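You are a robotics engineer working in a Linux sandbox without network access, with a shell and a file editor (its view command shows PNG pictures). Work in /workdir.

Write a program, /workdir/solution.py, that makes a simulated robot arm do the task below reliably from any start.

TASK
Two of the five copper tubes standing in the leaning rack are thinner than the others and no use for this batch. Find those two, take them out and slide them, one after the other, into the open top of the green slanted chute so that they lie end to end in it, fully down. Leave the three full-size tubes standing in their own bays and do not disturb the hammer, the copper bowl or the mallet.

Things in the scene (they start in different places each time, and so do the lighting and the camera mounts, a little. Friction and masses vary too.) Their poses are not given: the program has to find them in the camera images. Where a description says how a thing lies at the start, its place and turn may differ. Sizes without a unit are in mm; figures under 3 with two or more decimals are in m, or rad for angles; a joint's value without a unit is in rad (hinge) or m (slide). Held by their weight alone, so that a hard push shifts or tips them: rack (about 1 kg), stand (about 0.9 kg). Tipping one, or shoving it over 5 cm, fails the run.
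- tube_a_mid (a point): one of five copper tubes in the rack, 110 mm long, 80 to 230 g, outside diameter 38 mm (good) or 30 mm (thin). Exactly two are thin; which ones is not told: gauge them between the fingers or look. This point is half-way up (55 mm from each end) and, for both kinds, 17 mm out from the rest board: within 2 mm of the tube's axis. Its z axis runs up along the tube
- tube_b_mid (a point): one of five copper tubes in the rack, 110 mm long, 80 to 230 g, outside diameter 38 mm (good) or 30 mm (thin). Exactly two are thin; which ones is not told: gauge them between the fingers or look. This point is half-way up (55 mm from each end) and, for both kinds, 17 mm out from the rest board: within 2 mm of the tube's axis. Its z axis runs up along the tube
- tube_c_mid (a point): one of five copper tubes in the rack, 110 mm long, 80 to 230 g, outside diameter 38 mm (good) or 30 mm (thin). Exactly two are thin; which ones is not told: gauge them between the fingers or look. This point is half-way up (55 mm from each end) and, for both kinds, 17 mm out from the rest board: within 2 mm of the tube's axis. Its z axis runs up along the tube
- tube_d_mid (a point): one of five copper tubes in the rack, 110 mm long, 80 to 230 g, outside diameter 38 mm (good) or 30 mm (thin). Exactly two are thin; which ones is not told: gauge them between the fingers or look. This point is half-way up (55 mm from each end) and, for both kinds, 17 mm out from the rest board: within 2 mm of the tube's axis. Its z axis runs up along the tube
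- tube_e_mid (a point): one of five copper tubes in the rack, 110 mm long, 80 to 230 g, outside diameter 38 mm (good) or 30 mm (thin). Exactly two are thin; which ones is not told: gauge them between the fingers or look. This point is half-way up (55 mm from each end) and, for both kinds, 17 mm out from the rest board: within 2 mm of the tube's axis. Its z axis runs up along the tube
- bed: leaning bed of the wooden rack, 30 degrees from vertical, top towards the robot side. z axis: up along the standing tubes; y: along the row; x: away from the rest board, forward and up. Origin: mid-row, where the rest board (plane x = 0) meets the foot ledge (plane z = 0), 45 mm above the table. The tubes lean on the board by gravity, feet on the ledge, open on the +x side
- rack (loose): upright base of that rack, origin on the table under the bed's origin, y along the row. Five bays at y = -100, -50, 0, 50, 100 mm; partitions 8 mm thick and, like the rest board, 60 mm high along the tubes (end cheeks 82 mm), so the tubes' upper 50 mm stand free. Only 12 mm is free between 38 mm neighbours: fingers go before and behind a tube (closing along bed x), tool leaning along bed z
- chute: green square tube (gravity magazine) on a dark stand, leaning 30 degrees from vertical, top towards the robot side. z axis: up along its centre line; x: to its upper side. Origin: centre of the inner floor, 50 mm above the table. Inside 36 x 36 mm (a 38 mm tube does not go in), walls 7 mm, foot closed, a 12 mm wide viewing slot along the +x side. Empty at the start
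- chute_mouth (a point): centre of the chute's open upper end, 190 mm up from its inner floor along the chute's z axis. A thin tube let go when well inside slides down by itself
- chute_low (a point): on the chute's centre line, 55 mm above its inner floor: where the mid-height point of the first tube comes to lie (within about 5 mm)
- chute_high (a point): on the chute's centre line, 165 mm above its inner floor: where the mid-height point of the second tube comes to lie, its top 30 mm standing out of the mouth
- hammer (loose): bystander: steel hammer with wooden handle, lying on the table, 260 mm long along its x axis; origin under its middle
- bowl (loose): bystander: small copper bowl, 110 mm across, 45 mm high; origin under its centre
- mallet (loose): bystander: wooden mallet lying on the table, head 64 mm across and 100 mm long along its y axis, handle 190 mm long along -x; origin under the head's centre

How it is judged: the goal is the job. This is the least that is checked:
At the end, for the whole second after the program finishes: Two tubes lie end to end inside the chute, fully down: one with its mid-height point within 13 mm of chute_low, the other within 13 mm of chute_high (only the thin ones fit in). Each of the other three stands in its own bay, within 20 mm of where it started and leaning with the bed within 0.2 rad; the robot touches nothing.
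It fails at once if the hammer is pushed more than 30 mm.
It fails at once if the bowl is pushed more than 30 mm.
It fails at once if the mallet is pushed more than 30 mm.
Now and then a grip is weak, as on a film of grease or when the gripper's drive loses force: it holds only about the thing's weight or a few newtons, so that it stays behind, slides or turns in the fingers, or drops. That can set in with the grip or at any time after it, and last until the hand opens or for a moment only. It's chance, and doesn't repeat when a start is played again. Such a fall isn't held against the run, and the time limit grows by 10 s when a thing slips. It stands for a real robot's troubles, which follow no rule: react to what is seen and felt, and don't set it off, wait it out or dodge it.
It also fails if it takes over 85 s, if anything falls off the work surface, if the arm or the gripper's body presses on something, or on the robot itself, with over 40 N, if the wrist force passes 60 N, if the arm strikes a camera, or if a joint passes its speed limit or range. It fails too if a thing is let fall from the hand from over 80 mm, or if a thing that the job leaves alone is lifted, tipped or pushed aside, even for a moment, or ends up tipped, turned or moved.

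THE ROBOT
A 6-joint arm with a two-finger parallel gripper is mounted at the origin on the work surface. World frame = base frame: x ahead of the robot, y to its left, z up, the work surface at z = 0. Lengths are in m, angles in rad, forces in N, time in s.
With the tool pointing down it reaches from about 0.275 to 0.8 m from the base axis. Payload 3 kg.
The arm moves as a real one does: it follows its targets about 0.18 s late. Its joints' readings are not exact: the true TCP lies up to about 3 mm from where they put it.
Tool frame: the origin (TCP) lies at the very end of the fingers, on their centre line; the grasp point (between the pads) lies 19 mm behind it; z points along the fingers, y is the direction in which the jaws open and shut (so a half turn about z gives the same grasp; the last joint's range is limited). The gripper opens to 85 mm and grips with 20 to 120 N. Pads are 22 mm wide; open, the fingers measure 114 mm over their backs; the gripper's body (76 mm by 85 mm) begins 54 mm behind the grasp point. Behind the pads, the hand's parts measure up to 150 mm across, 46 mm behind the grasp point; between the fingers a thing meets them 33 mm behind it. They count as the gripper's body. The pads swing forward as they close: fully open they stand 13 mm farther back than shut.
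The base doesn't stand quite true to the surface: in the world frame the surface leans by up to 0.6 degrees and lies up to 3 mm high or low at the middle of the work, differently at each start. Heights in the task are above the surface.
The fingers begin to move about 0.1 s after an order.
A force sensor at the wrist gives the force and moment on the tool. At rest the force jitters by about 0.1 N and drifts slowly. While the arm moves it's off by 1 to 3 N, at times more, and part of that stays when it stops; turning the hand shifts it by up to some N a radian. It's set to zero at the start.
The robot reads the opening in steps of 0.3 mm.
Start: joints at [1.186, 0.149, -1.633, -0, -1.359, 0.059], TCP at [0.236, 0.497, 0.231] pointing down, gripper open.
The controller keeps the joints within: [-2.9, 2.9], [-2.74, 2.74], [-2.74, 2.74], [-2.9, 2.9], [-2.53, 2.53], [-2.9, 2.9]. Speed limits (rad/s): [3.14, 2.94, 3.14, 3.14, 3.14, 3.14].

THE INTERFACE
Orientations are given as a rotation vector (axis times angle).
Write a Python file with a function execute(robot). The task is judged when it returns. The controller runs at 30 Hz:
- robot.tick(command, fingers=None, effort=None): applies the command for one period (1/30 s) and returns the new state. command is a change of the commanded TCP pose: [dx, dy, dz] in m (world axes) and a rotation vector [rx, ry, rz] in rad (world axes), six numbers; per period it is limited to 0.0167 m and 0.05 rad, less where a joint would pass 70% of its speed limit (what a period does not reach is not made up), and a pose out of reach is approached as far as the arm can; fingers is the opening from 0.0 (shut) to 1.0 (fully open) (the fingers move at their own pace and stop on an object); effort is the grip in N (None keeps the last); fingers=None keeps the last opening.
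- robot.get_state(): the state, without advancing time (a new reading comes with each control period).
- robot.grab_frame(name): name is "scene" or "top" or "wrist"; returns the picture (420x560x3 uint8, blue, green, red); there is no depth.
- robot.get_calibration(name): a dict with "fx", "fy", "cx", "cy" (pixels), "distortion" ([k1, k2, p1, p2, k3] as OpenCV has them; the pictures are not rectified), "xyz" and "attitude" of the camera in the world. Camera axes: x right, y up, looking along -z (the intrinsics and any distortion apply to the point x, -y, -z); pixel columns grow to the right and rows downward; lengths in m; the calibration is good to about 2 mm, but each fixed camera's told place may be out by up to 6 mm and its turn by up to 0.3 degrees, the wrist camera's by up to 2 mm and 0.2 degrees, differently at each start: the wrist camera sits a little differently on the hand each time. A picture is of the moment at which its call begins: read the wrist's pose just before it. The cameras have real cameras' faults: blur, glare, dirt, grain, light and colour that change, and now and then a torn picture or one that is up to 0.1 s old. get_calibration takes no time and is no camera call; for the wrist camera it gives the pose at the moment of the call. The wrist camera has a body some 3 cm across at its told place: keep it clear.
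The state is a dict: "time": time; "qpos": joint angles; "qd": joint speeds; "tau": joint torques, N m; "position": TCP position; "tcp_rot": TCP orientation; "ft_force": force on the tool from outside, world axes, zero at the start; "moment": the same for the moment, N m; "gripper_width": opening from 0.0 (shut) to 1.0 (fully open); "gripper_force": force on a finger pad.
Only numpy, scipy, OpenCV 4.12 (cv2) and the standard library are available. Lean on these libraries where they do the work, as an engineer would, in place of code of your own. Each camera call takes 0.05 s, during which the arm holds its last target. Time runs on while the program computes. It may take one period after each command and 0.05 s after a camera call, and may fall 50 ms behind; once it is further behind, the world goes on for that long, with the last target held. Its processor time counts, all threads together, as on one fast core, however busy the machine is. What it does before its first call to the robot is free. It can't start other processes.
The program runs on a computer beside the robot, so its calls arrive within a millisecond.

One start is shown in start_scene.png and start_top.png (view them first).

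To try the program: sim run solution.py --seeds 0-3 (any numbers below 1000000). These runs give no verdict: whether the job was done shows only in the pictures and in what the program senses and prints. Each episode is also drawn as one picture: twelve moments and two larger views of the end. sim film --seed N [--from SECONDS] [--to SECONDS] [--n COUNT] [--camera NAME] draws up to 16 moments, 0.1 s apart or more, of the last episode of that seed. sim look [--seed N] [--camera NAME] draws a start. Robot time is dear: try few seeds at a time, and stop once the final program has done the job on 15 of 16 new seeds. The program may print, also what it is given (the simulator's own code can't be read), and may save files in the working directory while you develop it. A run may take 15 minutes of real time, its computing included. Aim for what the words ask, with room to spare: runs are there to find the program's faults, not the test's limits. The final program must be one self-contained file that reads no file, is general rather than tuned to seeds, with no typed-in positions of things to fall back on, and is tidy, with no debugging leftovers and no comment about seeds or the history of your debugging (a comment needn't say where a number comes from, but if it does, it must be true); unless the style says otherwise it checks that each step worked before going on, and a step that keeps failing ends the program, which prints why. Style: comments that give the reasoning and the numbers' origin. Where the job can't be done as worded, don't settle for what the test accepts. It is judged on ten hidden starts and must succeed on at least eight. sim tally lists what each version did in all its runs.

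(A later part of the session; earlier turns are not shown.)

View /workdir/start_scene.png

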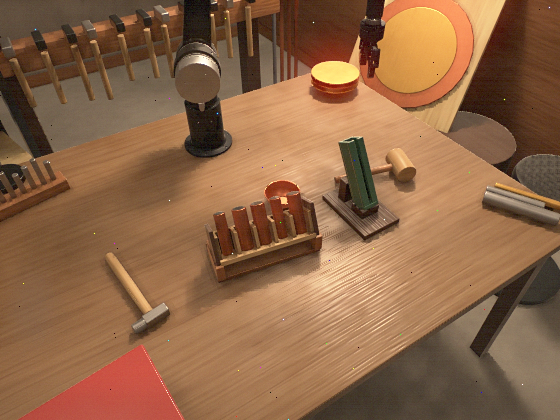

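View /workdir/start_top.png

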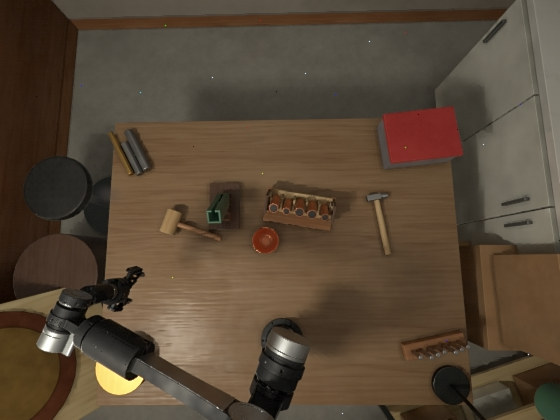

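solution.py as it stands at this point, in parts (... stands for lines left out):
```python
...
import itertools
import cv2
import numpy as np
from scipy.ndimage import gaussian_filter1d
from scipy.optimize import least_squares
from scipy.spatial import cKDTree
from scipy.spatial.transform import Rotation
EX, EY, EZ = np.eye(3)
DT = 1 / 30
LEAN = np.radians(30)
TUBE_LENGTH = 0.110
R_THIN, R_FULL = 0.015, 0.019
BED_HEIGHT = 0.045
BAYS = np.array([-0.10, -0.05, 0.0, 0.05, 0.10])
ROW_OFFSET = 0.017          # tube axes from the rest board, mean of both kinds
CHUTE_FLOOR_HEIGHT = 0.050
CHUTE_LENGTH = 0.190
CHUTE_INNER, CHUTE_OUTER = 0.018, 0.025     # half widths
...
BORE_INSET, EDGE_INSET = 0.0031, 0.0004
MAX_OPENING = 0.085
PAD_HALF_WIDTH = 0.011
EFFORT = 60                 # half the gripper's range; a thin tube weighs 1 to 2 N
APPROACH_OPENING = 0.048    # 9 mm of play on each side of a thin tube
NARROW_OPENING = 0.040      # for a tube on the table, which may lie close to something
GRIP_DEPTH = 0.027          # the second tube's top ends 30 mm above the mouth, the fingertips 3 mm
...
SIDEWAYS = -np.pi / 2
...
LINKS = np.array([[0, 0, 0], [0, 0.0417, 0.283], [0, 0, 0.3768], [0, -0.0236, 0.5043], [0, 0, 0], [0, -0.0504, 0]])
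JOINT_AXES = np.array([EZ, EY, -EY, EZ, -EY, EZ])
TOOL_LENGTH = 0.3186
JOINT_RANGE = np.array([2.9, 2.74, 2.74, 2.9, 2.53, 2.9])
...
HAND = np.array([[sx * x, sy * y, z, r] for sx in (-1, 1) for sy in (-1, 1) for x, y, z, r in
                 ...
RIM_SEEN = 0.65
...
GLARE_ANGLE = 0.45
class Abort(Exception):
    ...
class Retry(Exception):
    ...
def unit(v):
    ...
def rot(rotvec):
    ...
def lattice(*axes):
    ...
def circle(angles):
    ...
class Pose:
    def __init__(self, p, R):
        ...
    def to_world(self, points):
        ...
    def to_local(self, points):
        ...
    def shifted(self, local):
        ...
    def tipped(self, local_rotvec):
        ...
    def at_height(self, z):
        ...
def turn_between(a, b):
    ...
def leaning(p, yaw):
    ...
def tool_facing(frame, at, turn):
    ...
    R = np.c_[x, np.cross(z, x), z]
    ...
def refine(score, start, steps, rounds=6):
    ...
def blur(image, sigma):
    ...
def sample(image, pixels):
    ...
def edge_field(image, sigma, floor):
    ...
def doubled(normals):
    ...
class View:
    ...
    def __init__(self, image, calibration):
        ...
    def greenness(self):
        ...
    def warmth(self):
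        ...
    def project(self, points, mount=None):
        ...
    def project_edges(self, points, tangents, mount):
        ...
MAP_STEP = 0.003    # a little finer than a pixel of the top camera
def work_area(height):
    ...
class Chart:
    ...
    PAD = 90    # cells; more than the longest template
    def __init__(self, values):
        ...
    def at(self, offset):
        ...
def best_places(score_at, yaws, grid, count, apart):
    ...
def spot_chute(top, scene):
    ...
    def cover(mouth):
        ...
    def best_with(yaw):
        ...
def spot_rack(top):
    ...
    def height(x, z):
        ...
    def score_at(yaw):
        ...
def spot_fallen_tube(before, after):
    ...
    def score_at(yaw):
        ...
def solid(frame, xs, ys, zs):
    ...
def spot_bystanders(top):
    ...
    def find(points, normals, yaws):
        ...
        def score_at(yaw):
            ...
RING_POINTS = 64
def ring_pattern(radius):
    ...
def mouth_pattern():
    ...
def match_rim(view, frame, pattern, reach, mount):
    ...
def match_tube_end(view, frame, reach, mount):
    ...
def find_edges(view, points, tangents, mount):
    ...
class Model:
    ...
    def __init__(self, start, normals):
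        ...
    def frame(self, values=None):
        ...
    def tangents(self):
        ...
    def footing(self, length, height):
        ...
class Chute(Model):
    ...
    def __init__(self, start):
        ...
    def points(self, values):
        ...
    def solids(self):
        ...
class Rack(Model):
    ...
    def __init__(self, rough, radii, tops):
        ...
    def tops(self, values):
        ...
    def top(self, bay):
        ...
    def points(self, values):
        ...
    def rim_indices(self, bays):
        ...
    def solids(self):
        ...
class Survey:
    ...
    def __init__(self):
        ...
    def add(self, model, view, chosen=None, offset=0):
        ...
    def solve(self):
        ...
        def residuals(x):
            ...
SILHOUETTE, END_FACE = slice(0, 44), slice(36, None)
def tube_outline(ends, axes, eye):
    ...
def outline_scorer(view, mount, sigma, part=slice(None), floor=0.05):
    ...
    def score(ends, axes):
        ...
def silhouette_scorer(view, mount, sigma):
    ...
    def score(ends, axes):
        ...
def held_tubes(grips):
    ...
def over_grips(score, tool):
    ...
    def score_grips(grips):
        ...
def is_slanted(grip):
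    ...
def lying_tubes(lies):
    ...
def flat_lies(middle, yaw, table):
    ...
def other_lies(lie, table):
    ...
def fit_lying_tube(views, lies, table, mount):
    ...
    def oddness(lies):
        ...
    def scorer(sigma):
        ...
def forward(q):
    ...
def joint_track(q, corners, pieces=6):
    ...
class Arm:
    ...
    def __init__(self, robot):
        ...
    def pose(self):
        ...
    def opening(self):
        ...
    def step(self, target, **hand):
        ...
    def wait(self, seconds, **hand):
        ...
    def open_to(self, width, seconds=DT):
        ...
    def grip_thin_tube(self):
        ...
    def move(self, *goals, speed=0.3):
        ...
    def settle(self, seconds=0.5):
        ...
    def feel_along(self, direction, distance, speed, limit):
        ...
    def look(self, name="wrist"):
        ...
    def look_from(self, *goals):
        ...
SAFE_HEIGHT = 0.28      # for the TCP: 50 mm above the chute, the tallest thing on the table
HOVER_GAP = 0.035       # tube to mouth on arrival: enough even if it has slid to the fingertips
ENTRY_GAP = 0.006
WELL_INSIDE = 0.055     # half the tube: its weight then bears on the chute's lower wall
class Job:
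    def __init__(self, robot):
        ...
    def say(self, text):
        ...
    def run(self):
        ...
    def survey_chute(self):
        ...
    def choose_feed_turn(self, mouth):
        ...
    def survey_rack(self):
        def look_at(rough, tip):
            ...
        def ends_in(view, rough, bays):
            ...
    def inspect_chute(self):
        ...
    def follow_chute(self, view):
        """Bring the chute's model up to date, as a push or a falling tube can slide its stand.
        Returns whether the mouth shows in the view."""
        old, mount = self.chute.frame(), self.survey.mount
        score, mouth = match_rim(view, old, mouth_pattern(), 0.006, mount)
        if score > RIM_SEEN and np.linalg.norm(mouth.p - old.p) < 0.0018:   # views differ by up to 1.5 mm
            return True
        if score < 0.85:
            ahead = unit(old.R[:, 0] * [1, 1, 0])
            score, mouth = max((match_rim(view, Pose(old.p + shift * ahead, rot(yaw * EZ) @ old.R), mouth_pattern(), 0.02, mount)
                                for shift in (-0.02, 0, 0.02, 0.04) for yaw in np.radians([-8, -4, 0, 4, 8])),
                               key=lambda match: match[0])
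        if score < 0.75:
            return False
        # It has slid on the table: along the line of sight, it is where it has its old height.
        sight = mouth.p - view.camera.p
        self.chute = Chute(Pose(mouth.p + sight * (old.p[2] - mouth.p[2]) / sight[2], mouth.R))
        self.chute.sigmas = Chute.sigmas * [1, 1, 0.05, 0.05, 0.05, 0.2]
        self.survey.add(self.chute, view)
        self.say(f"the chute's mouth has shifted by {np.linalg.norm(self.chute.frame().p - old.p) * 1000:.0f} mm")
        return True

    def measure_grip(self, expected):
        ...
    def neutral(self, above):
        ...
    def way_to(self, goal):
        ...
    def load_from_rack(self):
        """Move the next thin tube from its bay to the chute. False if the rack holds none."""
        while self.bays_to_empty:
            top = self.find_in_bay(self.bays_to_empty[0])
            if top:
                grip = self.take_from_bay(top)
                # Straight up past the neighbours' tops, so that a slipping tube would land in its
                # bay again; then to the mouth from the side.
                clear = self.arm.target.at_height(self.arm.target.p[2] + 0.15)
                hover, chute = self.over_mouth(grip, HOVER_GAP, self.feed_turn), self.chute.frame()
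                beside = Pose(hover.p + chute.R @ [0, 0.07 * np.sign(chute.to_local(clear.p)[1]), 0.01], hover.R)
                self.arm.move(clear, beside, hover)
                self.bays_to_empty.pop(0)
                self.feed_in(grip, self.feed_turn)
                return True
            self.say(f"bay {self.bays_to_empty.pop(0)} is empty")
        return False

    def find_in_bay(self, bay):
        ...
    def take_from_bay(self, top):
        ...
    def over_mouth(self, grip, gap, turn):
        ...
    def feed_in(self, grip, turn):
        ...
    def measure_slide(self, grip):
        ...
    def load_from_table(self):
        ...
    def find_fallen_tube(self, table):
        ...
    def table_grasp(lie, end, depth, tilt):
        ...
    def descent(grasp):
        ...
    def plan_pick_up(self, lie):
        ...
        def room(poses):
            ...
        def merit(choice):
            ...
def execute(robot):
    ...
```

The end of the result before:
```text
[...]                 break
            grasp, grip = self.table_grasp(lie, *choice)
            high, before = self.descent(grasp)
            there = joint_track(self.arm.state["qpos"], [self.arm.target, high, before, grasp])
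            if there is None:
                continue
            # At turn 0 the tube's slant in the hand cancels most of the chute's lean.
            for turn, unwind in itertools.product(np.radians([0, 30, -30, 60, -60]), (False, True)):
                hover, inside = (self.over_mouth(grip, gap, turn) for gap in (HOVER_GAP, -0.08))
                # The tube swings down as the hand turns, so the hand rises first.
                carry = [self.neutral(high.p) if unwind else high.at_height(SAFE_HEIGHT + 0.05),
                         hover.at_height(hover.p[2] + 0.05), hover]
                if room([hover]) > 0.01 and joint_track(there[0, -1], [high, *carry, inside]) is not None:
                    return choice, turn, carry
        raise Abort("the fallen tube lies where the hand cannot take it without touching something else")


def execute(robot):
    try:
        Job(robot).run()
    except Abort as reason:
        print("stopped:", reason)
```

```bash
cd /workdir && python3 - <<'E'
s=open('solution.py').read()
a='''            ahead = unit(old.R[:, 0] * [1, 1, 0])
            score, mouth = max((match_rim(view, Pose(old.p + shift * ahead, rot(yaw * EZ) @ old.R), mouth_pattern(), 0.02, mount)
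                                for shift in (-0.02, 0, 0.02, 0.04) for yaw in np.radians([-8, -4, 0, 4, 8])),
                               key=lambda match: match[0])
'''
b='''            ahead = unit(old.R[:, 0] * [1, 1, 0])
            guesses = [Pose(old.p + shift * ahead, rot(yaw * EZ) @ old.R)
                       for shift in (-0.02, 0, 0.02, 0.04) for yaw in np.radians([-8, -4, 0, 4, 8])]
            score, mouth = max((match_rim(view, guess, mouth_pattern(), 0.02, mount) for guess in guesses),
                               key=lambda match: match[0])
'''
assert a in s; s=s.replace(a,b)
a='''                # Straight up past the neighbours' tops, so that a slipping tube would land in its
                # bay again; then to the mouth from the side.
'''
b='''                # Straight up until the tube's foot is past its neighbours' tops, then to the mouth
                # from the side.
'''
assert a in s; s=s.replace(a,b)
open('solution.py','w').write(s)
E
awk 'length>120{print FILENAME": "FNR}' solution.py; python3 -m pyflakes solution.py 2>/dev/null; sim run solution.py --seeds 35
```

```text
seed 35: ran (42.26 s, 1.38 s of it while the program computed)
  peaks (forces smoothed over 0.04 s; joint_speed as a share of its limit): {'wrist_N': 10.26, 'joint_speed': 0.57}
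  printed:
     12.3 s  thin tubes in bays [0, 3], counted from 0 on the robot's right
    weak grip of 7 N: gripping again
     26.0 s  let go of the tube 78 mm inside the chute
     39.3 s  let go of the tube 78 mm inside the chute
     40.9 s  done: the second tube stands on the first
seed 35 drawn, picture: /workdir/pics/film_58_35.png
1 run
```

View /workdir/pics/film_58_35.png

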